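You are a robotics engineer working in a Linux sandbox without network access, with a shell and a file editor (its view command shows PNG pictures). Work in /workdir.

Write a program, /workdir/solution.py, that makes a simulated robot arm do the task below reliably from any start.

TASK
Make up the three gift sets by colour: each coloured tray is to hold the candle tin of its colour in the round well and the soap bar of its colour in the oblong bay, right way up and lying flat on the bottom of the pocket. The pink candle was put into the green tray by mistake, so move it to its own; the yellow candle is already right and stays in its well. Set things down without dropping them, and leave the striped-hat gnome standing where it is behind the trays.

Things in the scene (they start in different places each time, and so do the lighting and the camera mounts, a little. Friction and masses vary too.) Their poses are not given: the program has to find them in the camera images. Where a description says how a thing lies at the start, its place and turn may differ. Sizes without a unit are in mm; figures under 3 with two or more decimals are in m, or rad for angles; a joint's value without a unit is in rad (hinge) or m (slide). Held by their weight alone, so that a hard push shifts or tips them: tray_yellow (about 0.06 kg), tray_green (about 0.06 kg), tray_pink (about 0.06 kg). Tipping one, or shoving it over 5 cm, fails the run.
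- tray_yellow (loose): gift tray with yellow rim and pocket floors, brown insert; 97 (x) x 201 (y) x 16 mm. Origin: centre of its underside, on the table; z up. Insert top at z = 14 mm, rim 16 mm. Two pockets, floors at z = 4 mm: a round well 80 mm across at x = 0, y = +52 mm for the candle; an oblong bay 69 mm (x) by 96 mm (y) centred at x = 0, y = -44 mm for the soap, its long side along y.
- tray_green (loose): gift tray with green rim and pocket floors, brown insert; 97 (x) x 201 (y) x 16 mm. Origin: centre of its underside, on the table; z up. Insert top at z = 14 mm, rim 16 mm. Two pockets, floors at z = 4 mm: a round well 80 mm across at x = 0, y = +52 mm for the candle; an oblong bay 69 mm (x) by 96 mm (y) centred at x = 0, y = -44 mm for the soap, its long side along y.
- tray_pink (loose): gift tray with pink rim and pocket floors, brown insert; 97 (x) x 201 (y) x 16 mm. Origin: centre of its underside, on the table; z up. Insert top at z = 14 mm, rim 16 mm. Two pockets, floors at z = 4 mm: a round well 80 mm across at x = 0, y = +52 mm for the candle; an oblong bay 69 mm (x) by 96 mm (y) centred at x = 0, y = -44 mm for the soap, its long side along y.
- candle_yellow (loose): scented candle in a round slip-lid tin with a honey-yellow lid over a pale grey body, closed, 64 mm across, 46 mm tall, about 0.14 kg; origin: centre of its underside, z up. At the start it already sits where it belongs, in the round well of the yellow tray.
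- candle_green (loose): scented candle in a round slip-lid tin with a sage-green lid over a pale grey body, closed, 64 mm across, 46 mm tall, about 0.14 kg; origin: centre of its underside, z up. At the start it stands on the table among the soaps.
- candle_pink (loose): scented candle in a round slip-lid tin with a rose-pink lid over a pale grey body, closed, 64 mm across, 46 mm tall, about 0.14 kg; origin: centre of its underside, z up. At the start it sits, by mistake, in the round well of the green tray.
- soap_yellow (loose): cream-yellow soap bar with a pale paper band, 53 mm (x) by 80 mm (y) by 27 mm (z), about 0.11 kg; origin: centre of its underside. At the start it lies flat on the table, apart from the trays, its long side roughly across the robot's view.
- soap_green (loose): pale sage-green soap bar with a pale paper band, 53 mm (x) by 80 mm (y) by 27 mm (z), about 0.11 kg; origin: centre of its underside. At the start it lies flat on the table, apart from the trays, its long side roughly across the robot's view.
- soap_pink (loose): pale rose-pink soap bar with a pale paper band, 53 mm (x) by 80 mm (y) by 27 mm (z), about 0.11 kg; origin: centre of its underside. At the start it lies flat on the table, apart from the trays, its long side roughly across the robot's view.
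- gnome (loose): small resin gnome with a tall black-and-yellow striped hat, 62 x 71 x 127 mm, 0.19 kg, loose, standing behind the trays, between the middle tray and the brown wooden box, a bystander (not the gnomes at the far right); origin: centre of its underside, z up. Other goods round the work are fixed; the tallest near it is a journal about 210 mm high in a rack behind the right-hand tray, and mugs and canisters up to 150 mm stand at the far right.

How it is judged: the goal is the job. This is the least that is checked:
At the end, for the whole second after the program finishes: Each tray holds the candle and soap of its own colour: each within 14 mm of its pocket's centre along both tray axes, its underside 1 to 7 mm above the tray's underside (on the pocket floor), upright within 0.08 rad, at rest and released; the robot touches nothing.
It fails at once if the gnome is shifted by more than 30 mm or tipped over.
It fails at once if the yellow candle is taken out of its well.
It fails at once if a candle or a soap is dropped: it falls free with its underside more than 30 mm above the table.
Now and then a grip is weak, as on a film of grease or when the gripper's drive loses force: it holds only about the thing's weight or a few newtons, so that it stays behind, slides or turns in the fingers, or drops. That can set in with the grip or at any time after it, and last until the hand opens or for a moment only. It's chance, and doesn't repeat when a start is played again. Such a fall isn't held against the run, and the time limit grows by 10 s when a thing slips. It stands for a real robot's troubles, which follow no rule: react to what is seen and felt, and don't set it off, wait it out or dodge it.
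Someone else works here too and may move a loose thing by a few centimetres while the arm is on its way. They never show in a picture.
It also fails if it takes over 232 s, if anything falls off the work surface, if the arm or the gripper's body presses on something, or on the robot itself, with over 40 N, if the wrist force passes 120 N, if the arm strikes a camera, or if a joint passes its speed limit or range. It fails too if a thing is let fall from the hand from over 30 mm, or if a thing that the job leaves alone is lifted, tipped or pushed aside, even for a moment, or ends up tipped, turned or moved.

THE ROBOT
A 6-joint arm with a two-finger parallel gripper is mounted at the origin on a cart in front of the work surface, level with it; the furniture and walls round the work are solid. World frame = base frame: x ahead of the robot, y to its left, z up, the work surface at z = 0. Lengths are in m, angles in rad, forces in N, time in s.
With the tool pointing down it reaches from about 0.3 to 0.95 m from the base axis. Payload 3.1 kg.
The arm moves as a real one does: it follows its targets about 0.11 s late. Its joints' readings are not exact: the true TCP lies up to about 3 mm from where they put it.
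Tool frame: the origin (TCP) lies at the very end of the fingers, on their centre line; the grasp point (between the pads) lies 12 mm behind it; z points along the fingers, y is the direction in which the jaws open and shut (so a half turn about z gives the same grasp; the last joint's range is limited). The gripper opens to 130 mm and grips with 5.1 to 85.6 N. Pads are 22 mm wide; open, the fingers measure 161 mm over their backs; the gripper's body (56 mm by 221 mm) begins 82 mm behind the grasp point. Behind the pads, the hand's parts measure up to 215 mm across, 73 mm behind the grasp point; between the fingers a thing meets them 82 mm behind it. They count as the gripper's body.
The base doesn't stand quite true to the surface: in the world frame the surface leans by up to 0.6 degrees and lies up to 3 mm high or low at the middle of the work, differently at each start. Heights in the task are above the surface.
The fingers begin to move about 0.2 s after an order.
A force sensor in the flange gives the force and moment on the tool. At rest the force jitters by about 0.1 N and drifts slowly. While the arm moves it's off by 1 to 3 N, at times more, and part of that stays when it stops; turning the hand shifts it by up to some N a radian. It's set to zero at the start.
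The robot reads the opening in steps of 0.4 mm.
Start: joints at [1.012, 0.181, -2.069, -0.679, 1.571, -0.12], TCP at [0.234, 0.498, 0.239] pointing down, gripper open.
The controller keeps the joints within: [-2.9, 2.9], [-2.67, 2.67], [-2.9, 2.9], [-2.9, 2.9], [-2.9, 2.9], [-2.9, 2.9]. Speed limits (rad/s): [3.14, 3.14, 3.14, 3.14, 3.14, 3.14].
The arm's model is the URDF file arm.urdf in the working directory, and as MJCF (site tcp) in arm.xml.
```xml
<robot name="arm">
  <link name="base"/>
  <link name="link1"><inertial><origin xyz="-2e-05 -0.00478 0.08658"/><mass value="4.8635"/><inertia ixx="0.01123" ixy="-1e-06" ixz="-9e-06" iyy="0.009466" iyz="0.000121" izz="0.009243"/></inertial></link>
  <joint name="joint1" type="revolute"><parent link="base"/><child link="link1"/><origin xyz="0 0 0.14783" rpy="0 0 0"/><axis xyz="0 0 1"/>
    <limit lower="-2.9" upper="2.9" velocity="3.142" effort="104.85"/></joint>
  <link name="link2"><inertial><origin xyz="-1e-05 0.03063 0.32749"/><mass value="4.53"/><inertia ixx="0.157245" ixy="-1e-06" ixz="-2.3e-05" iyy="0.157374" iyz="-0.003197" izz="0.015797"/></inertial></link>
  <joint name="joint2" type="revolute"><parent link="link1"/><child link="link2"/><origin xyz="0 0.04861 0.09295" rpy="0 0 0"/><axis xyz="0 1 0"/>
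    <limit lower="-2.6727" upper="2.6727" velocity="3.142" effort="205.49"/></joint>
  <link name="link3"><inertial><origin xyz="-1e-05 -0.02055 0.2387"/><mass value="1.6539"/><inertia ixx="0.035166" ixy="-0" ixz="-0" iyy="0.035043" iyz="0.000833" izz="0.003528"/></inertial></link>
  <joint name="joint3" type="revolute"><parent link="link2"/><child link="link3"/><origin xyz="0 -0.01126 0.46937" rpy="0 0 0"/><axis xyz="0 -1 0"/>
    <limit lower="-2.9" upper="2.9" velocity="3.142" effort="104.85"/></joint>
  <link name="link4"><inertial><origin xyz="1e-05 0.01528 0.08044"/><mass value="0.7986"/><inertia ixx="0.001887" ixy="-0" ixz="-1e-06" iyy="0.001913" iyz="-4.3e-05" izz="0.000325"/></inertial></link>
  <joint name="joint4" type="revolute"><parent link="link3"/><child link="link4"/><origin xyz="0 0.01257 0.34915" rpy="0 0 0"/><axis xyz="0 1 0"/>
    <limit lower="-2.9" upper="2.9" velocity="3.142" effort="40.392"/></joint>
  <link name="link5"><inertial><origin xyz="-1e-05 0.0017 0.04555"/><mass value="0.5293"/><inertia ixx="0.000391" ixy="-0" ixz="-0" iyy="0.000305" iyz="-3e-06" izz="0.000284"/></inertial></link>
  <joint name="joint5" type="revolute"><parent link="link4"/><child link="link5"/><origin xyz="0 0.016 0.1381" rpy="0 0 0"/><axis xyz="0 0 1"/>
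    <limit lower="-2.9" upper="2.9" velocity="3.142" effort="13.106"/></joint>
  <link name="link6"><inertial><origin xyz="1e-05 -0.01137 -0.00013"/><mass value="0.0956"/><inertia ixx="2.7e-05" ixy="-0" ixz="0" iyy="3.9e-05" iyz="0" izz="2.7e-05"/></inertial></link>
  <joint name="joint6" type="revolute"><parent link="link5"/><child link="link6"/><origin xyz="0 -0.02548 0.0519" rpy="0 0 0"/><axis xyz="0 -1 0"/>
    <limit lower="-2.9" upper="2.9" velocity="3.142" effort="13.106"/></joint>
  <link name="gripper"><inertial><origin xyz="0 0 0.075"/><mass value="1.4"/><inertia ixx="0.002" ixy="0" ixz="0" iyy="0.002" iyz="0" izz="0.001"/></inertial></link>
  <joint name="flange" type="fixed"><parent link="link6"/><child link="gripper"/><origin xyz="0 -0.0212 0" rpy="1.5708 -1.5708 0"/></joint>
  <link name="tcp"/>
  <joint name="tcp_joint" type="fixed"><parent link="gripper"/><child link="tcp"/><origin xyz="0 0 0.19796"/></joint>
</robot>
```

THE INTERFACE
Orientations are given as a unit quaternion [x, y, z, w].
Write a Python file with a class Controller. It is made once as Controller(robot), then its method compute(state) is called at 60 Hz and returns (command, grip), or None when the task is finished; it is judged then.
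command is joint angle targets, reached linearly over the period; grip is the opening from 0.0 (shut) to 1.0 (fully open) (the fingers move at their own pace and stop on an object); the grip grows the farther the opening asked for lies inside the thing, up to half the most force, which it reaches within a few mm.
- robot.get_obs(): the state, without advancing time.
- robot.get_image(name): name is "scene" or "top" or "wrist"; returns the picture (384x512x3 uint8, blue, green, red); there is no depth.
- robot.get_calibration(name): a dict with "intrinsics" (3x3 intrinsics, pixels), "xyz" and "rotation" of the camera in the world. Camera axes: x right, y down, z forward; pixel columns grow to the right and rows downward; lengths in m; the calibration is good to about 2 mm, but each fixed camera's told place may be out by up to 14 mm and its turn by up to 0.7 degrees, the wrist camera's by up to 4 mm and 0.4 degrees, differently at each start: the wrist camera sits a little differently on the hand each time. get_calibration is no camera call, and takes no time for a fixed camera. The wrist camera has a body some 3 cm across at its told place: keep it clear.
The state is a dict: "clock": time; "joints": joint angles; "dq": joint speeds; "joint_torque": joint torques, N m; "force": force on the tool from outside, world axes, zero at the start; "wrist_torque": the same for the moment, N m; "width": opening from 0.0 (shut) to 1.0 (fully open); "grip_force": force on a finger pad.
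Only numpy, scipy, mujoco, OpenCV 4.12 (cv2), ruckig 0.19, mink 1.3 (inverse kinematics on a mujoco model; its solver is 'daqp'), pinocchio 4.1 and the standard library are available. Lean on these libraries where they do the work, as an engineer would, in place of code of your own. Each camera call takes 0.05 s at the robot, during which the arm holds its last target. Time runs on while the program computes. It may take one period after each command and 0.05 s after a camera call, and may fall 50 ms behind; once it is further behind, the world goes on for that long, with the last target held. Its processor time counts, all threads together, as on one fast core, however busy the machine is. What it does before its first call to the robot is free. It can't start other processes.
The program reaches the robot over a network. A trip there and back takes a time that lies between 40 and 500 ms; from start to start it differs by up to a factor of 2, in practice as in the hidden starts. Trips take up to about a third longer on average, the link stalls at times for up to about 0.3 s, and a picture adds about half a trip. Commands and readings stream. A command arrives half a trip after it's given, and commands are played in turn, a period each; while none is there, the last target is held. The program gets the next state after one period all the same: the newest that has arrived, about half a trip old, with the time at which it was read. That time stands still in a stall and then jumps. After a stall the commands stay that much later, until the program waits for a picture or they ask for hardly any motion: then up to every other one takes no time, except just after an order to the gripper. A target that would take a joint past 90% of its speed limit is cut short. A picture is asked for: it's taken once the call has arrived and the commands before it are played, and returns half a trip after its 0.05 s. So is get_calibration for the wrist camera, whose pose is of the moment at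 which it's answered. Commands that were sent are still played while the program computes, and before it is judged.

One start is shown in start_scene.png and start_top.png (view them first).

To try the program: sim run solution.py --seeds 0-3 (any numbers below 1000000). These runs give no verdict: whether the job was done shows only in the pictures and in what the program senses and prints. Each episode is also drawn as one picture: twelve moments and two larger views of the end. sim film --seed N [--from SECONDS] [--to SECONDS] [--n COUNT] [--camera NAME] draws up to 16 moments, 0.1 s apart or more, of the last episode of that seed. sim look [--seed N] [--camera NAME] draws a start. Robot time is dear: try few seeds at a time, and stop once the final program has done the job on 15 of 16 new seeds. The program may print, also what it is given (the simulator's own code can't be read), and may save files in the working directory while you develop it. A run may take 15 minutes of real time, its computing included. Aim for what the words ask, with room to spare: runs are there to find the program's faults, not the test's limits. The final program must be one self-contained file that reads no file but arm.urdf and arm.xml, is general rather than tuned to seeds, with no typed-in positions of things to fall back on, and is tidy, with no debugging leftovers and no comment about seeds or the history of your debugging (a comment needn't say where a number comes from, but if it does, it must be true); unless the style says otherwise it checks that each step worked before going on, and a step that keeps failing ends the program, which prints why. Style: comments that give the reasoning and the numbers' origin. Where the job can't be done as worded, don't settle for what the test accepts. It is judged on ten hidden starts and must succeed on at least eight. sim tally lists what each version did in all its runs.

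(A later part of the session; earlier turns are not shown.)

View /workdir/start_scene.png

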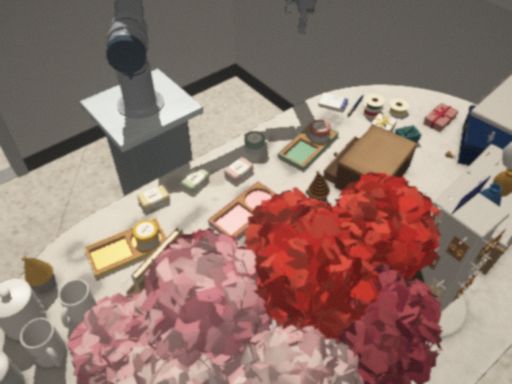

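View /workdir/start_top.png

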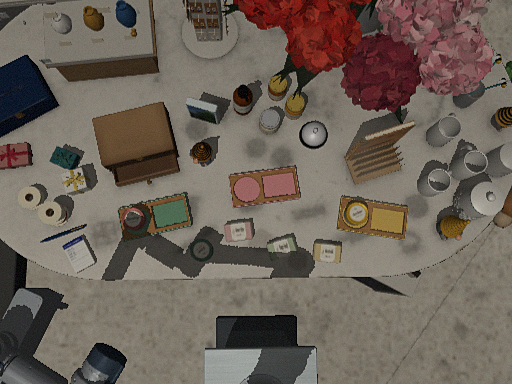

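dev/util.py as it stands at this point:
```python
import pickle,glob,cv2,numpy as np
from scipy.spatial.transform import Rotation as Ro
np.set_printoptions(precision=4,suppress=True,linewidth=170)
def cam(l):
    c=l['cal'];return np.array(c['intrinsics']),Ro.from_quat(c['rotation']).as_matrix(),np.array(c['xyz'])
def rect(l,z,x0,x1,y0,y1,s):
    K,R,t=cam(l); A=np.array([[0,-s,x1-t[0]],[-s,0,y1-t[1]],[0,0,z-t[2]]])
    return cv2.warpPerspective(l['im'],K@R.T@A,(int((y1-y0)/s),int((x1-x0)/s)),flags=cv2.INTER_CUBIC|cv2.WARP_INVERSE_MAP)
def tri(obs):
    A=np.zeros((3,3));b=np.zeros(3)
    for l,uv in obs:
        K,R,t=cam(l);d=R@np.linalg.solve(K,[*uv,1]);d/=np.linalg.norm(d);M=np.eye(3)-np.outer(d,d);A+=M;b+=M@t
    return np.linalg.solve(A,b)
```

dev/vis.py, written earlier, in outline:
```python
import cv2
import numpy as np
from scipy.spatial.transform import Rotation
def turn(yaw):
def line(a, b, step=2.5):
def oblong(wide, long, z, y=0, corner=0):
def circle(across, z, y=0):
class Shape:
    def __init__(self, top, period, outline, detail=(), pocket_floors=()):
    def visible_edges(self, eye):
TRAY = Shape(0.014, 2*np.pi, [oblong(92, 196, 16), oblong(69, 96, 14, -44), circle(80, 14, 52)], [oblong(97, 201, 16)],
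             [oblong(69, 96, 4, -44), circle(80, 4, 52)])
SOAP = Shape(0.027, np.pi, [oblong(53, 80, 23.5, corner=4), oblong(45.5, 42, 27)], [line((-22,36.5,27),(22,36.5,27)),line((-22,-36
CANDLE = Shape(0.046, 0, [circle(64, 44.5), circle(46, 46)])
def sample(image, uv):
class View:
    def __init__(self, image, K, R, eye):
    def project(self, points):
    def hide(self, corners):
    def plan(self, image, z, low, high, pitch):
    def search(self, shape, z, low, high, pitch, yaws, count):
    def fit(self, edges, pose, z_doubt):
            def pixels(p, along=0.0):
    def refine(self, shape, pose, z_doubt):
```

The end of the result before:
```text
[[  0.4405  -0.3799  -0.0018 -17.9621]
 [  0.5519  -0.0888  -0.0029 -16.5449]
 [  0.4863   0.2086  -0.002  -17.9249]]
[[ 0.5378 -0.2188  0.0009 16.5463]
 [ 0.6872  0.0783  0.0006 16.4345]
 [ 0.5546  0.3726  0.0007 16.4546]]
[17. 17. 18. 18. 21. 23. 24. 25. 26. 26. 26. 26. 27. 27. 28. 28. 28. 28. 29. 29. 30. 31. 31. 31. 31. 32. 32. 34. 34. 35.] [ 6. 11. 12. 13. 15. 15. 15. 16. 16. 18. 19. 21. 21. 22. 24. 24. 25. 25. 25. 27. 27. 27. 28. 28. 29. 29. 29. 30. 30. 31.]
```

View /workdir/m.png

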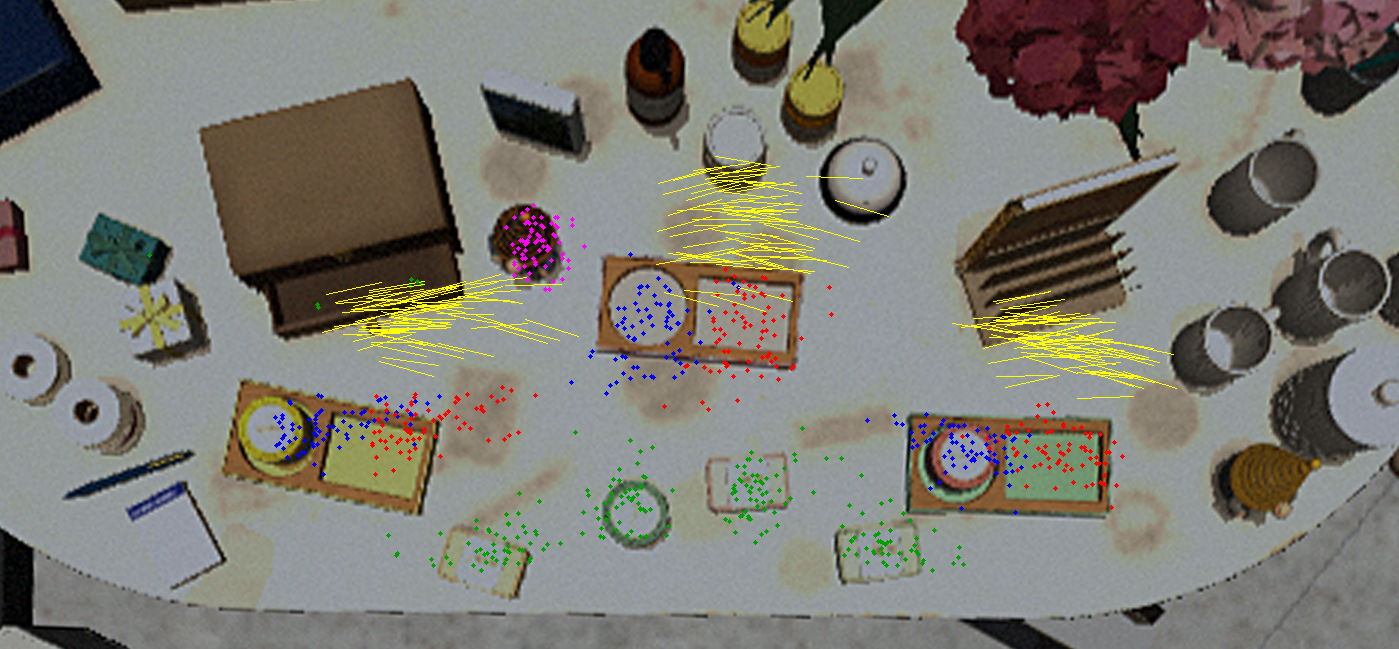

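```bash
cd /workdir; cat > dev/t_w.py <<'E'
import sys,time; sys.path.insert(0,'dev')
from util import *
from vis import *
import itertools
from scipy.optimize import least_squares
L=pickle.load(open(glob.glob('dev/data/probe*')[0],'rb'))
W=[l for l in L if l['name']=='wrist']
def corners(x,y,z): return np.array(list(itertools.product(x,y,z)))
obs=[];out=[]
for i,l in enumerate(W):
    v=View(l['im'],*cam(l)); w=l['width']*.065
    for c in [corners((-.03,.03),(-.12,.12),(-.09,-.12)),corners((-.013,.013),(w-.002,w+.018),(.002,-.1)),corners((-.013,.013),(-w+.002,-w-.018),(.002,-.1))]:
        v.hide(c@l['R'].T+l['p'])
    o=cv2.resize((l['im']*(.6+.4*v.clear[...,None])).astype(np.uint8),None,fx=1,fy=1)
    c=v.eye[:2]; lo,hi=c-.3,c+.3
    for n,S,pitch,yaws in(('tray',TRAY,.004,np.arange(0,360,4)),('soap',SOAP,.002,np.arange(0,180,6)),('candle',CANDLE,.002,[0])):
        t0=time.process_time()
        for p,s in v.search(S,0,lo,hi,pitch,np.radians(yaws),4):
            q,f=v.refine(S,p,.01)
            if s>.35: print(i,n,f'{s:.2f} {f:.2f}',q*[1e3,1e3,1e3,57.3], f'{time.process_time()-t0:.2f}')
            if f>.75 and s>.45: draw(o,v,S,q); obs.append((i,n,q))
    out.append(o)
cv2.imwrite('m.png',np.vstack([np.hstack(out[i:i+3]) for i in range(0,9,3)]))
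pickle.dump(obs,open('dev/data/obs.pkl','wb'))
z=lambda im,x,y:cv2.resize(im[y:y+110,x:x+200],None,fx=8,fy=8,interpolation=cv2.INTER_NEAREST)
cv2.imwrite('m2.png',np.vstack([np.clip(z(W[6]['im'],140,215)*1.5,0,255),np.clip(z(W[2]['im'],312,215)*1.5,0,255)]))
E
python dev/t_w.py
```

View /workdir/m.png

View /workdir/m2.png

```text
0 soap 0.41 0.48 [407.9093 526.317    4.6381 118.6705] 0.10
1 tray 0.73 0.82 [510.6322 365.7293  -3.2654 348.9954] 0.15
1 tray 0.46 0.33 [440.9311 306.0941   5.6485 270.9186] 0.16
1 tray 0.35 0.41 [470.7062 428.4689  -6.9201 257.412 ] 0.17
1 soap 0.63 0.90 [396.439  209.6212  -2.7099 163.2477] 0.16
1 soap 0.57 0.69 [693.9554 271.6802  -5.3298  14.653 ] 0.16
1 soap 0.51 0.57 [666.4757 380.8478  -7.2802  15.1437] 0.16
1 soap 0.47 0.48 [477.3375 316.88    -6.7067 171.4996] 0.17
1 candle 0.95 0.96 [523.7123 414.2386   2.1276  -0.0002] 0.02
1 candle 0.41 0.48 [478.3207 311.2715  -5.6569   0.0006] 0.03
1 candle 0.38 0.49 [510.061  416.0357 -13.147    0.0014] 0.03
2 tray 0.83 0.84 [650.8757  -0.7921  -3.8207 355.8523] 0.17
2 tray 0.44 0.62 [644.6151 -88.7177  -4.1692 175.7701] 0.18
2 tray 0.40 0.44 [602.3637  54.1479  -3.5524 266.7946] 0.19
2 tray 0.39 0.73 [706.7283  47.5481  -3.853   85.9006] 0.20
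2 soap 0.56 0.87 [478.1603 -51.7009  -3.4906   5.336 ] 0.17
2 soap 0.47 0.60 [627.2588 -59.1891   1.5027  86.0802] 0.18
2 soap 0.42 0.47 [632.5186 -15.8696  26.2776  85.8707] 0.18
2 soap 0.41 0.48 [474.6037  -7.9762  13.2914  -0.715 ] 0.18
2 candle 0.90 1.00 [444.1254  60.0261   3.9677  -0.0004] 0.03
2 candle 0.42 0.56 [618.7559  56.861   29.5641  -0.0028] 0.03
3 tray 0.80 0.85 [ 497.7997 -312.2875   -0.4341   -0.6418] 0.16
3 tray 0.49 0.51 [ 446.8487 -258.4156   -2.4205  268.2322] 0.18
3 tray 0.40 0.53 [ 497.1993 -400.3396   -0.417   179.8152] 0.19
3 tray 0.40 0.48 [ 499.4004 -209.3061   -4.5789  179.3149] 0.20
3 soap 0.58 0.87 [ 407.9958 -181.4066   -4.1217    6.8429] 0.18
3 soap 0.53 0.64 [ 486.6997 -367.2044   12.8837   89.8142] 0.18
3 soap 0.46 0.55 [ 487.7294 -260.2304   14.6682   90.7895] 0.18
3 soap 0.43 0.52 [ 487.5656 -317.1094   10.0808   88.5838] 0.19
3 candle 0.88 0.98 [ 503.0191 -259.3372   -0.3275    0.0001] 0.02
3 candle 0.38 0.39 [ 483.9102 -256.2214   -9.9529    0.001 ] 0.03
4 tray 0.83 0.86 [ 500.063  -313.6883   -0.5319   -0.5127] 0.16
4 tray 0.48 0.50 [ 448.9066 -258.4806   -4.4514  267.7036] 0.18
4 tray 0.43 0.47 [ 499.3134 -402.0022   -3.0472  179.6985] 0.19
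4 tray 0.43 0.38 [ 500.5298 -209.5205   -2.6028  179.5606] 0.20
4 soap 0.64 0.93 [ 409.6283 -182.0627   -2.9641    6.8261] 0.18
4 soap 0.49 0.77 [477.6594 -50.1282  -4.0291   5.0507] 0.19
4 soap 0.46 0.48 [ 505.3678 -256.6875    8.962   175.1099] 0.19
4 soap 0.45 0.52 [ 506.8484 -374.1834   14.9969   88.4091] 0.19
4 candle 0.89 0.99 [ 504.3141 -259.902     1.8406   -0.0001] 0.03
4 candle 0.44 0.73 [ 488.3801 -549.7382    6.0875   -0.0006] 0.03
4 candle 0.36 0.70 [ 485.2885 -538.6747  -16.7371    0.0017] 0.03
4 candle 0.35 0.41 [ 413.3132 -181.8273   -2.0086    0.0002] 0.04
5 tray 0.39 0.52 [ 451.044  -263.8405   -6.5658  269.4095] 0.16
5 soap 0.63 0.90 [396.1158 210.882   -2.6774 163.2109] 0.15
5 soap 0.61 0.91 [ 411.7836 -184.2073   -3.2439    6.8662] 0.15
5 soap 0.55 0.86 [479.8611 -52.8098  -4.7294   4.9323] 0.16
5 soap 0.42 0.63 [ 495.6097 -228.2355    2.3625   90.2193] 0.16
5 candle 0.87 0.98 [446.4619  58.2233   0.9931  -0.0002] 0.02
5 candle 0.51 0.71 [ 506.0374 -261.616     0.2404    0.    ] 0.03
5 candle 0.41 0.45 [401.9785 179.8372  17.2136  -0.0017] 0.03
5 candle 0.40 0.29 [413.185  -99.0439   5.6943  -0.0005] 0.03
6 tray 0.38 0.17 [ 477.5356 -110.9395    4.3131  185.5287] 0.15
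6 soap 0.62 0.92 [479.9251 -52.8558  -3.3951   4.8534] 0.15
6 soap 0.57 0.90 [ 411.8209 -184.3347   -2.497     6.9201] 0.15
6 soap 0.52 0.88 [396.6927 209.883   -0.5571 163.204 ] 0.16
6 soap 0.46 0.34 [412.065  -95.8963  11.3683  -0.9816] 0.16
6 candle 0.86 0.97 [445.926   58.6358  -1.405   -0.0001] 0.02
6 candle 0.42 0.49 [406.9051 173.6226  16.0502  -0.0012] 0.03
6 candle 0.38 0.17 [407.1591 -99.7419 -10.2296   0.0008] 0.03
6 candle 0.35 0.37 [ 421.5508 -155.2977    9.6582   -0.0008] 0.03
7 tray 0.50 0.52 [640.6184   0.2965  -0.8669 355.6819] 0.14
7 soap 0.59 0.88 [478.3511 -52.0879  -3.2072   5.2036] 0.15
7 soap 0.42 0.44 [624.7187 -60.2068  -0.5274  86.9699] 0.16
7 soap 0.40 0.28 [464.4111  -2.9619  12.8125  96.5633] 0.16
7 soap 0.37 0.34 [545.2849   2.5657   7.3818  88.8098] 0.16
7 candle 0.89 1.00 [444.4317  59.844    0.7384  -0.    ] 0.02
8 tray 0.77 0.83 [512.0383 365.2213  -2.6626 348.9816] 0.14
8 tray 0.41 0.48 [531.0866 465.944    1.7818 169.6738] 0.16
8 tray 0.41 0.26 [501.4468 282.2202 -12.1174 178.3716] 0.17
8 tray 0.38 0.41 [471.121  426.4926  -3.0053 258.4797] 0.18
8 soap 0.67 0.89 [398.2777 209.0852  -3.7119 163.5043] 0.15
8 soap 0.52 0.49 [527.0818 418.3952   1.2951 169.3737] 0.15
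8 soap 0.43 0.53 [501.5441 340.2282  16.4108  78.8965] 0.16
8 soap 0.43 0.39 [506.7882 297.7343  12.6346  73.6982] 0.16
8 candle 0.94 0.96 [525.2479 413.4088   3.3389  -0.0003] 0.02
8 candle 0.89 0.93 [448.3676  56.7428  -2.5383   0.0001] 0.03
8 candle 0.44 0.49 [402.4059 201.7781  -2.8854   0.0003] 0.03
8 candle 0.42 0.83 [534.2282 571.7301 -19.6391   0.002 ] 0.03
[ WARN:0@4.084] global loadsave.cpp:1063 imwrite_ Unsupported depth image for selected encoder is fallbacked to CV_8U.
```

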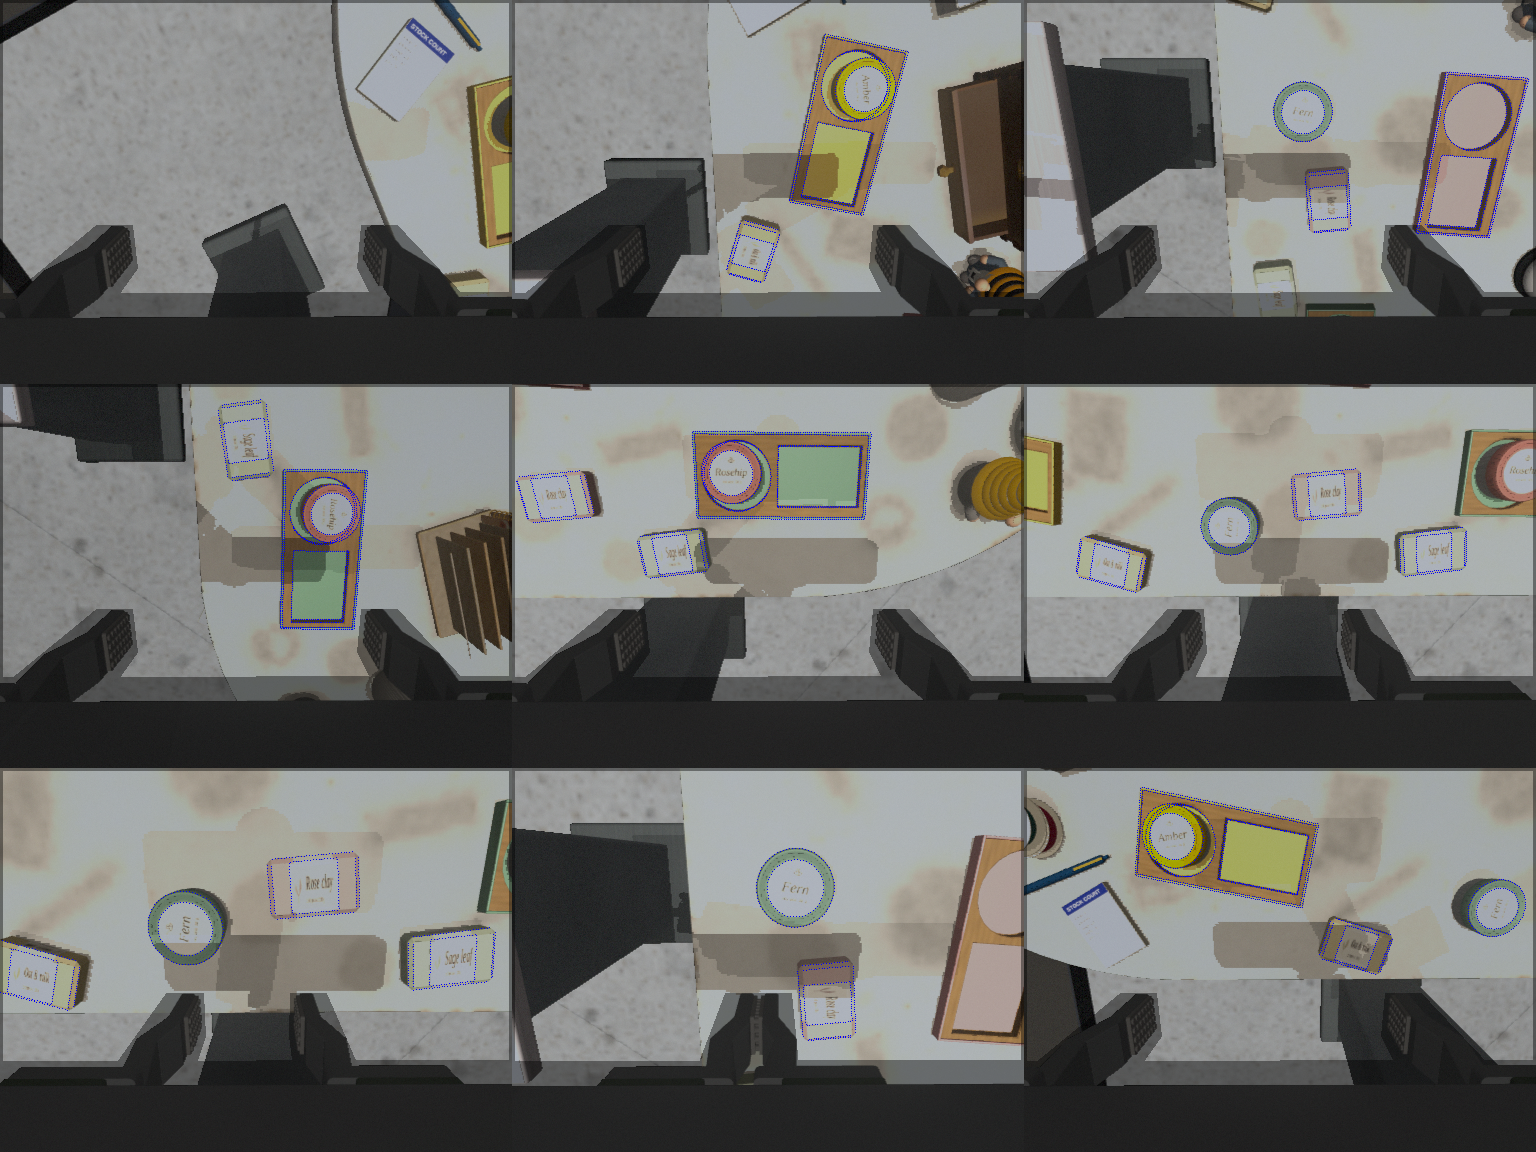

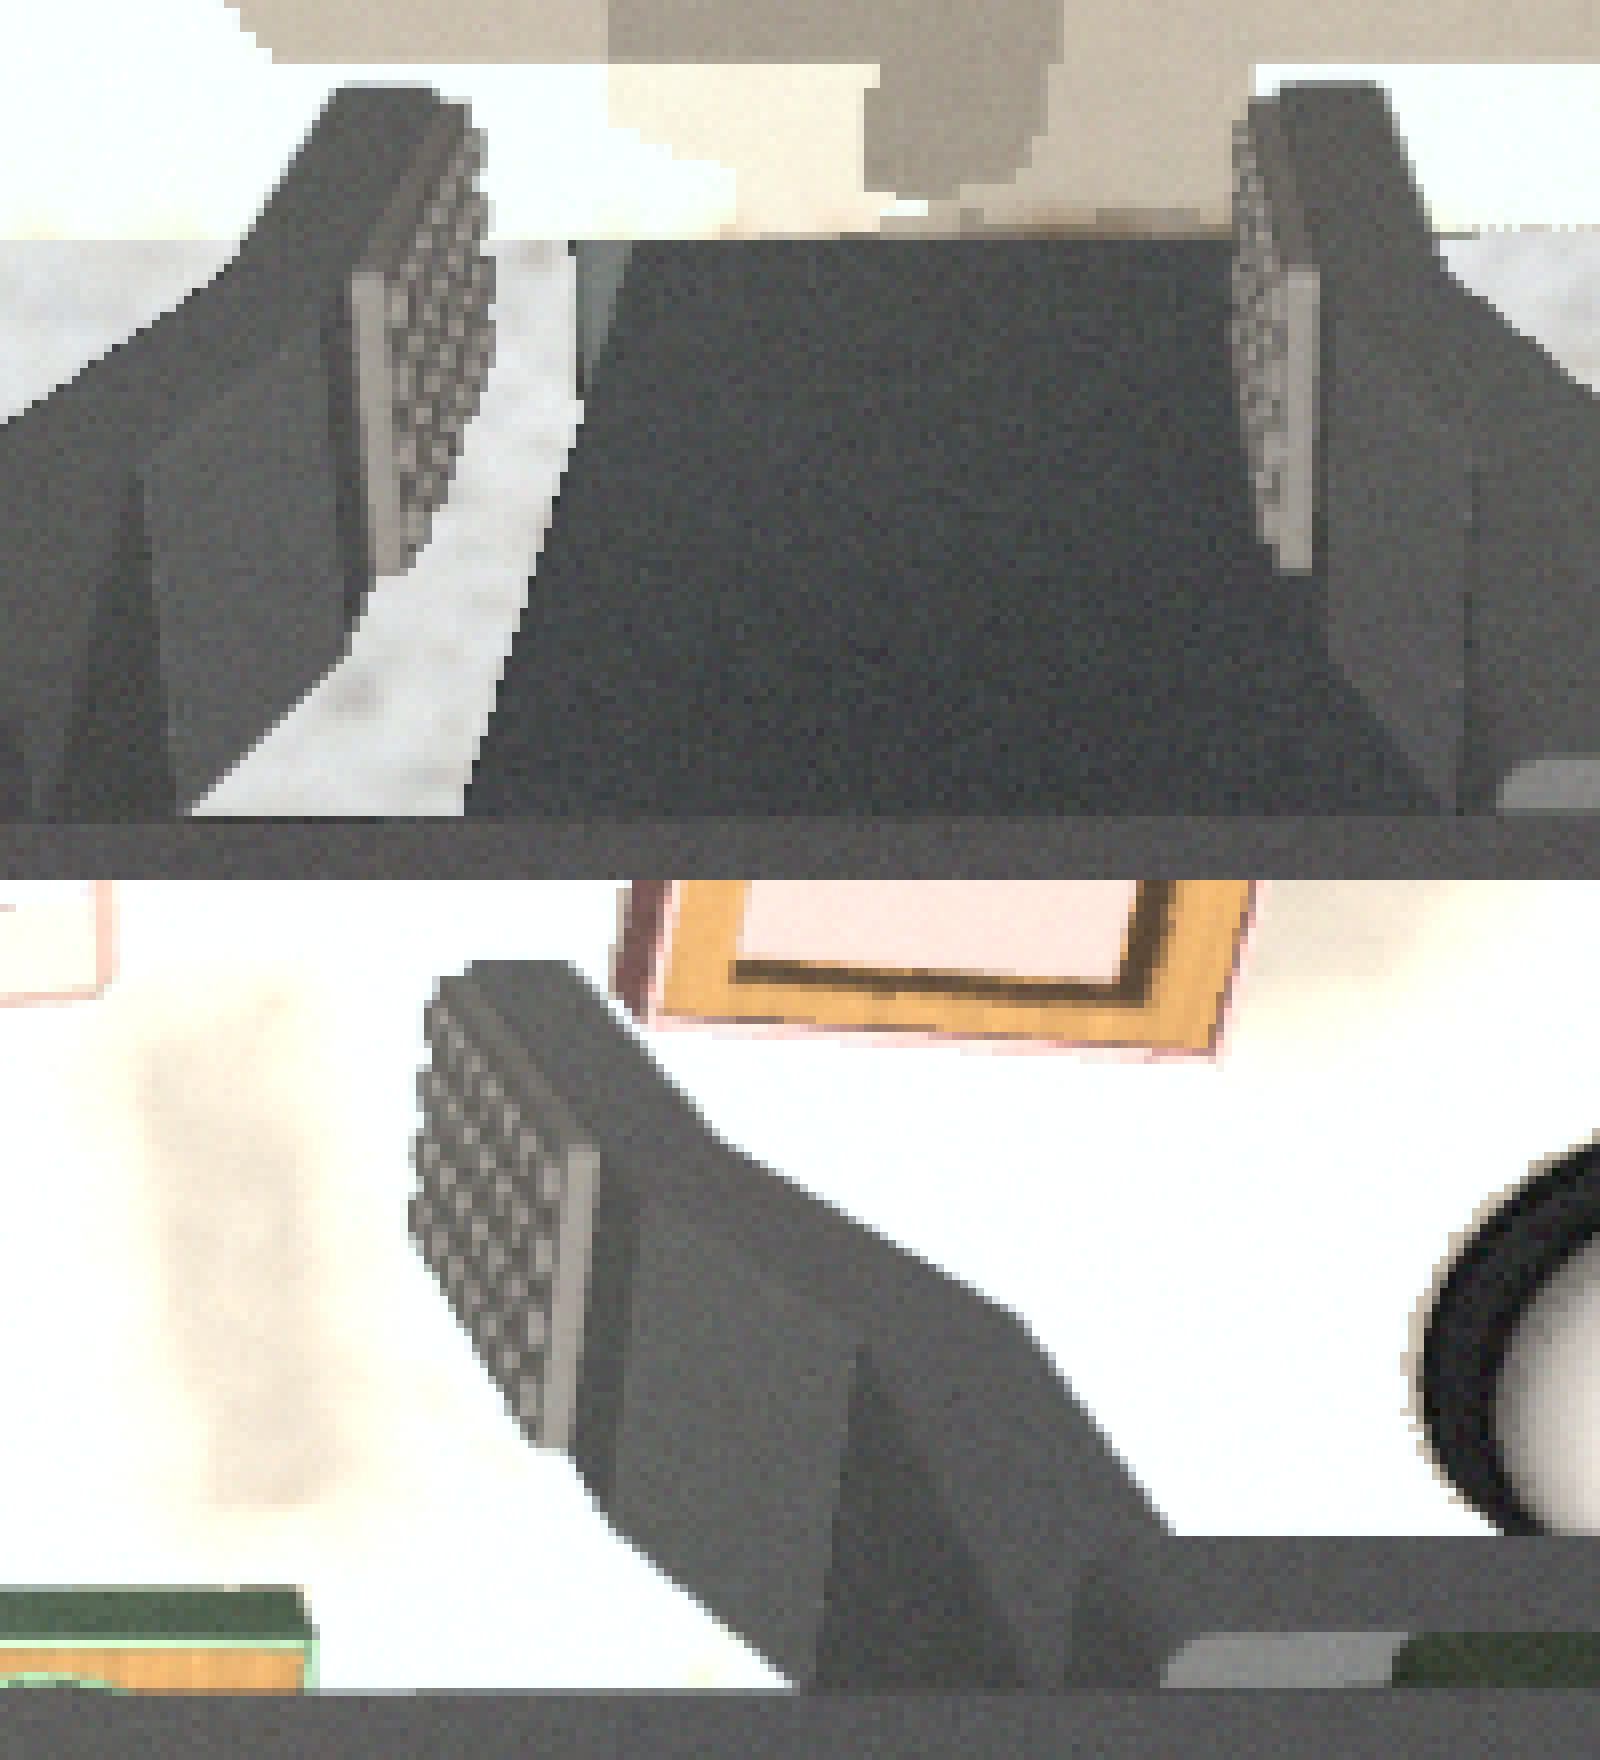

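```bash
cd /workdir; cat > dev/t_f.py <<'E'
import sys,time; sys.path.insert(0,'dev')
from util import *
from vis import *
L=pickle.load(open(glob.glob('dev/data/probe*')[0],'rb'))
W=[l for l in L if l['name']=='wrist']
def fingers(w,back=10,a=11):
    h=w/2
    return np.vstack([e for s in(1,-1) for e in(line((a,s*(h+3.5),0),(a,s*(h+back-.5),0),.7),line((a,s*(h+back),-1),(a,s*(h+back),-21),1.5))])
for back in (10,10.5,11):
  for i,l in enumerate(W):
    K,R,t=cam(l); v=View(l['im'],K,l['R'].T@R,l['R'].T@(t-l['p']))
    p,f=v.fit(fingers(l['width']*130,back),np.zeros(4),.005); p,f=v.fit(fingers(l['width']*130,back),p,.005)
    print(back,i,round(l['width']*130,1),p*[1e3,1e3,1e3,57.3],round(f,2))
res=pickle.load(open('dev/data/tops.pkl','rb')); K,R,t=cam(L[0]); out=[]
GN=Shape(.085,0,[circle(d,85) for d in (16,24,32,40,48,56)])
for Kk,img,tr,ca,so in res:
    v=View(img,Kk,R,t); m=sorted([q[0] for q in tr[:3]],key=lambda p:p[1])
    c=v.search(GN,0,(m[1][0]-.05,m[1][1]),(m[1][0]+.2,m[2][1]+.05),.002,[0],2)
    print(c[0][0][:2],round(c[0][1],2),round(c[1][1],2),end=' | ')
    o=img.copy(); u=v.project(c[0][0][:3]+[0,0,.127]); cv2.circle(o,tuple(u.round().astype(int)),1,(255,255,0),-1); out.append(cv2.resize(o[120:190,165:235],None,fx=2,fy=2))
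cv2.imwrite('m.png',np.vstack([np.hstack(out[i:i+12]) for i in range(0,72,12)]))
E
python dev/t_f.py
```

View /workdir/m.png

```text
10 0 129.9 [ 2.631  -1.2203 -2.6165 -1.5451] 0.7
10 1 129.9 [ 2.3222 -1.2038 -0.8879 -1.2444] 0.93
10 2 129.9 [ 2.3541 -1.617  -2.365  -1.643 ] 0.83
10 3 129.9 [ 2.2051 -0.7724  0.3661 -0.8997] 0.85
10 4 129.9 [ 2.0748  0.4664 -6.3423  0.1277] 0.64
10 5 77.9 [ 2.2844  0.0951  2.3712 -0.3562] 1.0
10 6 52.0 [ 2.159   0.0715  2.4537 -0.3072] 1.0
10 7 0.4 [ 3.6503  0.2506 -1.4105  0.3248] 1.0
10 8 129.9 [ 2.1452  0.5004 -4.6673  0.0795] 0.6
10.5 0 129.9 [ 1.728  -0.0605 -4.8667 -0.3307] 0.56
10.5 1 129.9 [ 1.8557 -1.2464  0.3144 -1.2103] 0.93
10.5 2 129.9 [ 1.9471 -1.8375 -1.7483 -1.7729] 0.84
10.5 3 129.9 [ 1.8943 -1.6914 -1.11   -1.6106] 0.85
10.5 4 129.9 [ 1.672   0.222  -6.2723 -0.0036] 0.64
10.5 5 77.9 [ 1.5444 -0.0409  4.1932 -0.3764] 1.0
10.5 6 52.0 [ 1.1331 -0.0821  4.8702 -0.3297] 1.0
10.5 7 0.4 [ 0.3054 -0.2443  6.8662  0.4094] 1.0
10.5 8 129.9 [ 1.6559  0.5027 -3.8854  0.1589] 0.63
11 0 129.9 [ 1.3695 -0.6069 -4.8045 -0.714 ] 0.59
11 1 129.9 [ 1.1565 -0.274   4.7659 -0.2853] 0.97
11 2 129.9 [ 1.2299 -0.5397 -4.2853 -0.5479] 0.69
11 3 129.9 [ 1.4631 -2.028  -1.0206 -1.8607] 0.82
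11 4 129.9 [ 1.1213  0.7547 -7.1526  0.4913] 0.63
11 5 77.9 [ 0.7732 -0.1402  5.9849 -0.3651] 1.0
11 6 52.0 [ 0.1134 -0.2383  7.394  -0.3521] 0.98
11 7 0.4 [-2.9892 -0.6974 14.9325  0.2514] 1.0
11 8 129.9 [ 1.2766 -0.0124 -4.5044 -0.2402] 0.61
[0.6962 0.1723] 0.38 0.29 | [0.6071 0.0633] 0.69 0.36 | [0.6169 0.0718] 0.59 0.37 | [0.6945 0.1675] 0.39 0.32 | [0.5305 0.3767] 0.44 0.39 | [0.6302 0.062 ] 0.65 0.36 | [0.5909 0.0996] 0.6 0.37 | [0.5955 0.0187] 0.68 0.42 | [0.6183 0.0675] 0.62 0.37 | [0.5562 0.0882] 0.67 0.35 | [0.6951 0.181 ] 0.38 0.31 | [0.6785 0.1831] 0.4 0.36 | [0.6121 0.0115] 0.62 0.4 | [0.6577 0.0265] 0.69 0.42 | [0.6251 0.051 ] 0.65 0.37 | [0.856  0.0499] 0.47 0.39 | [ 0.7841 -0.0328] 0.38 0.36 | [0.5462 0.3796] 0.36 0.35 | [0.7243 0.1406] 0.34 0.26 | [0.6382 0.0303] 0.69 0.4 | [0.648  0.0441] 0.63 0.39 | [0.5843 0.0757] 0.67 0.33 | [0.7121 0.1433] 0.32 0.28 | [0.6245 0.0504] 0.6 0.41 | [0.6355 0.0092] 0.69 0.42 | [ 0.7767 -0.0165] 0.37 0.37 | [0.5611 0.3723] 0.45 0.41 | [0.6345 0.0358] 0.64 0.4 | [0.5364 0.2861] 0.62 0.38 | [0.6288 0.0235] 0.65 0.35 | [0.6047 0.0645] 0.61 0.33 | [0.6196 0.0529] 0.64 0.35 | [0.6313 0.0285] 0.63 0.43 | [0.6236 0.0445] 0.66 0.34 | [0.6188 0.0726] 0.63 0.32 | [0.7121 0.1784] 0.36 0.32 | [0.6226 0.0277] 0.67 0.38 | [0.5276 0.4064] 0.67 0.36 | [0.6912 0.068 ] 0.68 0.46 | [0.5797 0.0627] 0.69 0.58 | [0.7143 0.1598] 0.35 0.3 | [0.6228 0.0747] 0.61 0.39 | [0.5701 0.027 ] 0.62 0.41 | [0.582 0.002] 0.63 0.4 | [0.6923 0.1372] 0.38 0.3 | [0.5926 0.0228] 0.63 0.37 | [0.8625 0.0584] 0.46 0.39 | [0.5104 0.3694] 0.68 0.63 | [0.6213 0.0418] 0.67 0.36 | [0.6556 0.0287] 0.64 0.47 | [0.575 0.061] 0.62 0.38 | [0.5465 0.3151] 0.69 0.42 | [0.6141 0.0155] 0.62 0.41 | [0.5238 0.3398] 0.56 0.38 | [0.6561 0.0486] 0.61 0.43 | [0.5519 0.0874] 0.67 0.38 | [0.5856 0.0261] 0.63 0.41 | [0.6446 0.0385] 0.67 0.37 | [0.6548 0.0611] 0.61 0.45 | [0.5633 0.0511] 0.69 0.34 | [0.5706 0.0469] 0.61 0.59 | [0.8586 0.0504] 0.44 0.36 | [0.582  0.0831] 0.68 0.43 | [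 0.778  -0.0254] 0.41 0.41 | [ 0.6336 -0.0113] 0.63 0.36 | [0.6149 0.0332] 0.68 0.38 | [0.5863 0.106 ] 0.68 0.33 | [0.6065 0.0699] 0.69 0.34 | [0.853  0.0565] 0.44 0.35 | [0.6509 0.057 ] 0.63 0.38 | [0.6659 0.038 ] 0.66 0.41 | [0.5649 0.0837] 0.67 0.38 | [0.5584 0.1243] 0.63 0.37 |
```

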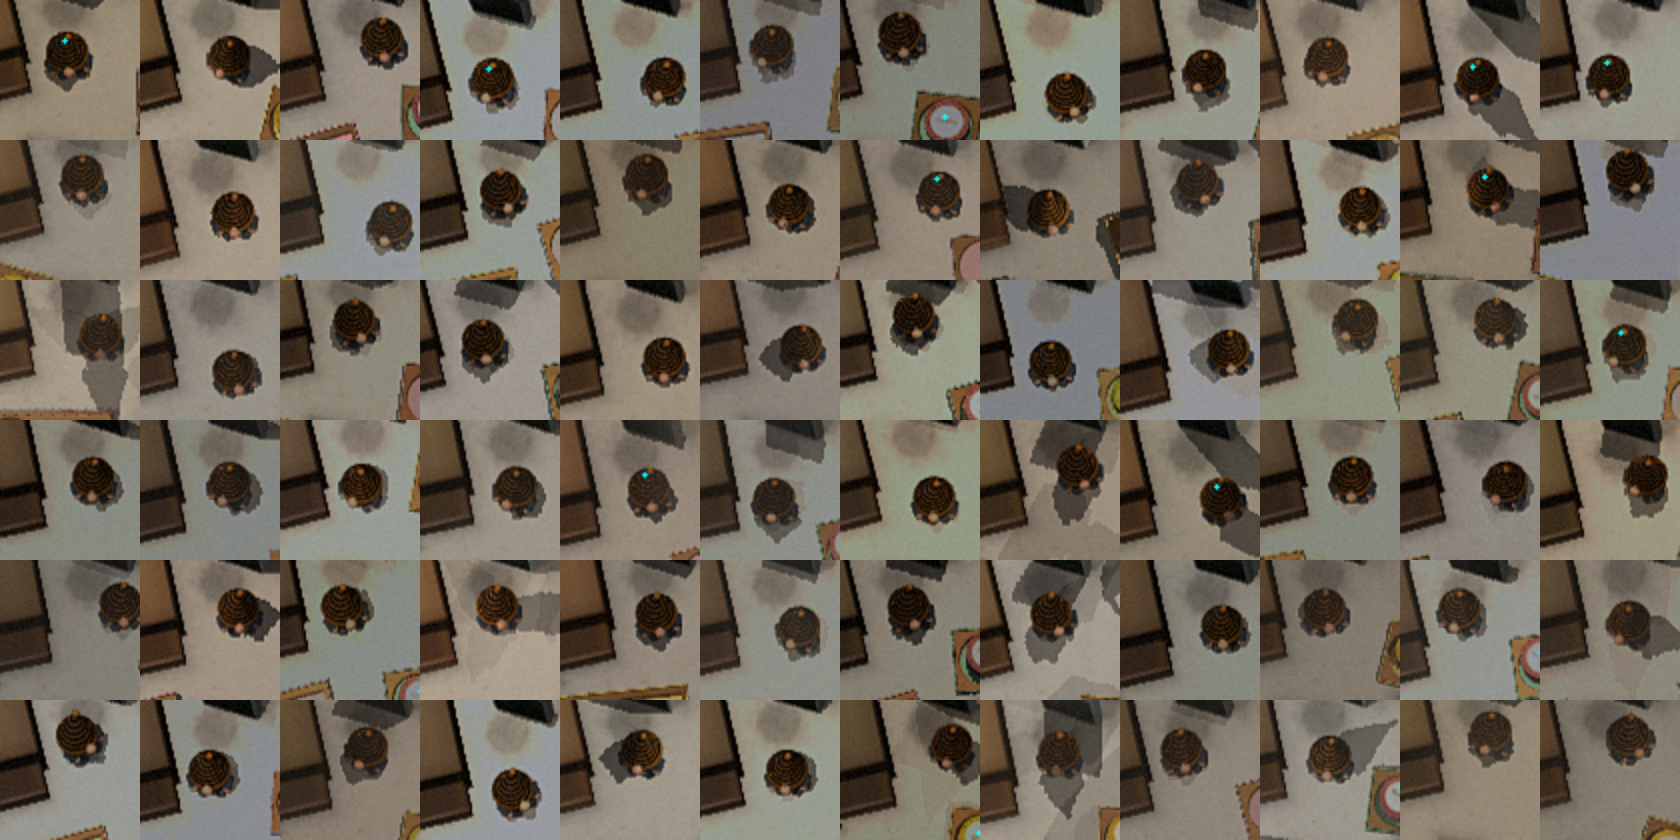

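```bash
cd /workdir; cat > dev/t_f.py <<'E'
import sys,time,itertools; sys.path.insert(0,'dev')
from util import *
from vis import *
L=pickle.load(open(glob.glob('dev/data/probe*')[0],'rb'))
W=[l for l in L if l['name']=='wrist']
def fingers(w,back=10,a=11):
    h=w/2
    return np.vstack([e for s in(1,-1) for e in(line((a,s*(h+3.5),0),(a,s*(h+back-.5),0),.7),line((a,s*(h+back),-1),(a,s*(h+back),-21),1.5))])
for i,l in enumerate(W):
    K,R,t=cam(l); v=View(l['im'],K,l['R'].T@R,l['R'].T@(t-l['p']))
    r=[v.fit(fingers(l['width']*130),np.array([x,y,z,0])*1e-3,.005) for x,y,z in itertools.product((-3,0,3),repeat=3)]
    r.sort(key=lambda a:-a[1]); g=np.array([p for p,f in r if f>r[0][1]-.02])
    print(i,round(l['width']*130,1),r[0][0]*[1e3,1e3,1e3,57.3],round(r[0][1],2),len(g),np.ptp(g,axis=0)*1e3)
res=pickle.load(open('dev/data/tops.pkl','rb')); K,R,t=cam(L[0]); out=[]
for Kk,img,tr,ca,so in res:
    v=View(img,Kk,R,t); m=sorted([q[0] for q in tr[:3]],key=lambda p:p[1])
    lo=np.array([m[1][0]-.05,m[1][1]]); hi=np.array([m[1][0]+.22,m[2][1]+.05])
    c=np.stack(np.meshgrid(*[np.arange(a,b,.004) for a,b in zip(lo,hi)]),-1).reshape(-1,2); c=np.c_[c,np.full(len(c),.06)]
    blue=cv2.GaussianBlur(v.log[...,0],(0,0),1)
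    ring=lambda d:sample(blue,v.project(c[:,None]+circle(d,0)[::3,:3]))
    s=np.percentile(ring(90),20,axis=1)-np.percentile(np.hstack([ring(20),ring(44)]),85,axis=1)
    k=s.argmax(); far=np.linalg.norm(c-c[k],axis=1)>.05
    k2=np.where(far,s,-9).argmax()
    print(c[k,:2].round(2),round(s[k],2),c[k2,:2].round(2),round(s[k2],2),end=' | ')
    o=img.copy(); u=v.project(c[k]+[0,0,.067]); cv2.circle(o,tuple(u.round().astype(int)),1,(255,255,0),-1); out.append(cv2.resize(o[120:190,165:235],None,fx=2,fy=2))
cv2.imwrite('m.png',np.vstack([np.hstack(out[i:i+12]) for i in range(0,72,12)]))
E
python dev/t_f.py
```

View /workdir/m.png

```text
0 129.9 [ 2.3161  0.3256  2.2358 -0.2001] 0.88 2 [ 4.5037  3.6821  7.3416 21.0331]
1 129.9 [ 2.1646  0.0047  2.6577 -0.1861] 1.0 6 [0.0832 0.075  0.2808 0.7105]
2 129.9 [ 2.0445 -0.0281  2.898  -0.2088] 1.0 5 [0.0371 0.0608 0.1729 0.285 ]
3 129.9 [ 2.0817  0.0315  2.8451 -0.208 ] 1.0 7 [0.0423 0.0825 0.1777 0.8084]
4 129.9 [ 2.1016  0.0562  2.8087 -0.2124] 1.0 9 [0.0246 0.0615 0.1863 0.7963]
5 77.9 [ 2.2519  0.0699  2.4555 -0.3462] 1.0 9 [0.0507 0.0412 0.1805 0.5892]
6 52.0 [ 2.1636  0.0547  2.4825 -0.3548] 1.0 7 [ 0.473   0.3416  4.1188 51.3566]
7 0.4 [3.1345 0.1469 0.0323 0.6631] 1.0 5 [0.6469 0.1358 1.474  2.8521]
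8 129.9 [ 2.1642  0.1557  2.7472 -0.2062] 0.97 6 [0.0191 0.0843 0.1294 0.9678]
[0.69 0.18] 1.25 [0.8  0.14] 0.26 | [0.7  0.16] 1.03 [0.71 0.02] 0.13 | [0.72 0.14] 1.23 [0.84 0.04] 0.33 | [0.69 0.17] 1.45 [0.85 0.05] 1.19 | [0.69 0.13] 1.48 [0.8  0.13] 0.25 | [0.71 0.19] 0.91 [0.85 0.05] 0.37 | [0.72 0.17] 1.28 [0.8  0.13] 0.43 | [0.66 0.15] 1.55 [0.81 0.14] 0.48 | [0.69 0.19] 1.31 [0.8  0.16] 0.32 | [0.71 0.17] 0.99 [0.53 0.21] 0.02 | [0.69 0.18] 1.1 [0.86 0.05] 1.02 | [0.67 0.19] 1.37 [0.8  0.14] 0.36 | [0.71 0.17] 0.94 [0.84 0.05] 0.38 | [0.7  0.15] 1.38 [0.87 0.05] 1.07 | [0.67 0.14] 1.11 [0.85 0.06] 0.36 | [0.71 0.18] 1.37 [0.86 0.05] 1.14 | [0.72 0.16] 0.77 [0.87 0.04] 0.75 | [0.7  0.18] 1.27 [0.81 0.14] 0.26 | [0.72 0.14] 1.0 [0.85 0.05] 0.61 | [0.86 0.04] 0.81 [0.69 0.18] 0.7 | [0.73 0.17] 0.7 [0.86 0.05] 0.47 | [0.7  0.15] 1.45 [0.8  0.14] 0.29 | [0.71 0.14] 0.95 [0.86 0.04] 0.56 | [0.72 0.17] 1.17 [0.85 0.05] 0.75 | [0.7  0.13] 0.73 [0.87 0.04] 0.72 | [0.66 0.16] 1.27 [0.8  0.14] 0.21 | [0.72 0.17] 1.23 [0.8  0.15] 0.41 | [0.71 0.18] 1.31 [0.87 0.05] 1.08 | [0.69 0.14] 1.41 [0.7  0.01] 0.14 | [0.69 0.16] 0.85 [0.77 0.  ] 0.39 | [0.74 0.17] 0.9 [0.84 0.04] 0.31 | [0.67 0.17] 1.53 [0.85 0.04] 0.86 | [0.71 0.16] 1.29 [0.84 0.06] 0.5 | [0.71 0.14] 0.88 [0.86 0.05] 0.49 | [0.73 0.14] 0.84 [0.83 0.04] 0.16 | [0.72 0.18] 1.0 [0.84 0.05] 0.33 | [0.71 0.16] 1.22 [0.83 0.04] 0.2 | [0.71 0.18] 0.96 [0.8  0.14] 0.15 | [0.69 0.19] 1.46 [0.86 0.05] 1.26 | [0.7  0.18] 1.1 [0.71 0.03] 0.14 | [0.71 0.16] 0.81 [0.8  0.16] 0.18 | [0.69 0.18] 0.96 [0.86 0.06] 0.69 | [0.67 0.15] 1.48 [0.8  0.13] 0.27 | [0.72 0.16] 0.88 [ 0.74 -0.02] 0.32 | [0.69 0.14] 0.95 [0.79 0.15] 0.17 | [0.7  0.16] 1.39 [0.81 0.15] 0.28 | [0.69 0.15] 1.4 [0.86 0.06] 0.96 | [0.72 0.13] 0.96 [0.7  0.01] 0.12 | [0.73 0.13] 0.98 [0.86 0.04] 0.61 | [0.72 0.15] 1.13 [0.86 0.04] 0.82 | [0.71 0.17] 1.37 [0.81 0.12] 0.33 | [0.73 0.17] 1.1 [0.55 0.27] 0.12 | [0.7  0.18] 1.18 [0.79 0.17] 0.46 | [0.7  0.14] 0.9 [0.79 0.13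] 0.19 | [0.73 0.16] 1.22 [0.87 0.03] 1.06 | [0.72 0.17] 0.93 [0.53 0.2 ] 0.03 | [0.71 0.16] 1.29 [0.8  0.14] 0.34 | [0.7  0.17] 0.86 [0.85 0.04] 0.4 | [0.86 0.04] 0.98 [0.74 0.18] 0.91 | [0.69 0.17] 0.74 [0.7  0.01] 0.09 | [0.73 0.19] 1.32 [0.71 0.01] 0.15 | [0.7  0.19] 1.32 [0.85 0.05] 1.18 | [0.72 0.18] 0.71 [0.8  0.16] 0.09 | [0.67 0.17] 1.52 [0.84 0.04] 0.63 | [0.72 0.16] 1.17 [0.8  0.16] 0.37 | [0.69 0.17] 1.49 [0.84 0.05] 0.51 | [0.73 0.15] 1.02 [0.54 0.21] 0.1 | [0.73 0.18] 0.57 [0.83 0.05] 0.01 | [0.73 0.19] 0.9 [0.85 0.05] 0.73 | [0.71 0.16] 0.78 [0.87 0.04] 0.66 | [0.86 0.05] 0.65 [0.73 0.17] 0.65 | [0.73 0.14] 0.83 [0.54 0.21] 0.05 | [0.71 0.16] 1.24 [0.7  0.26] -0.0 |
```

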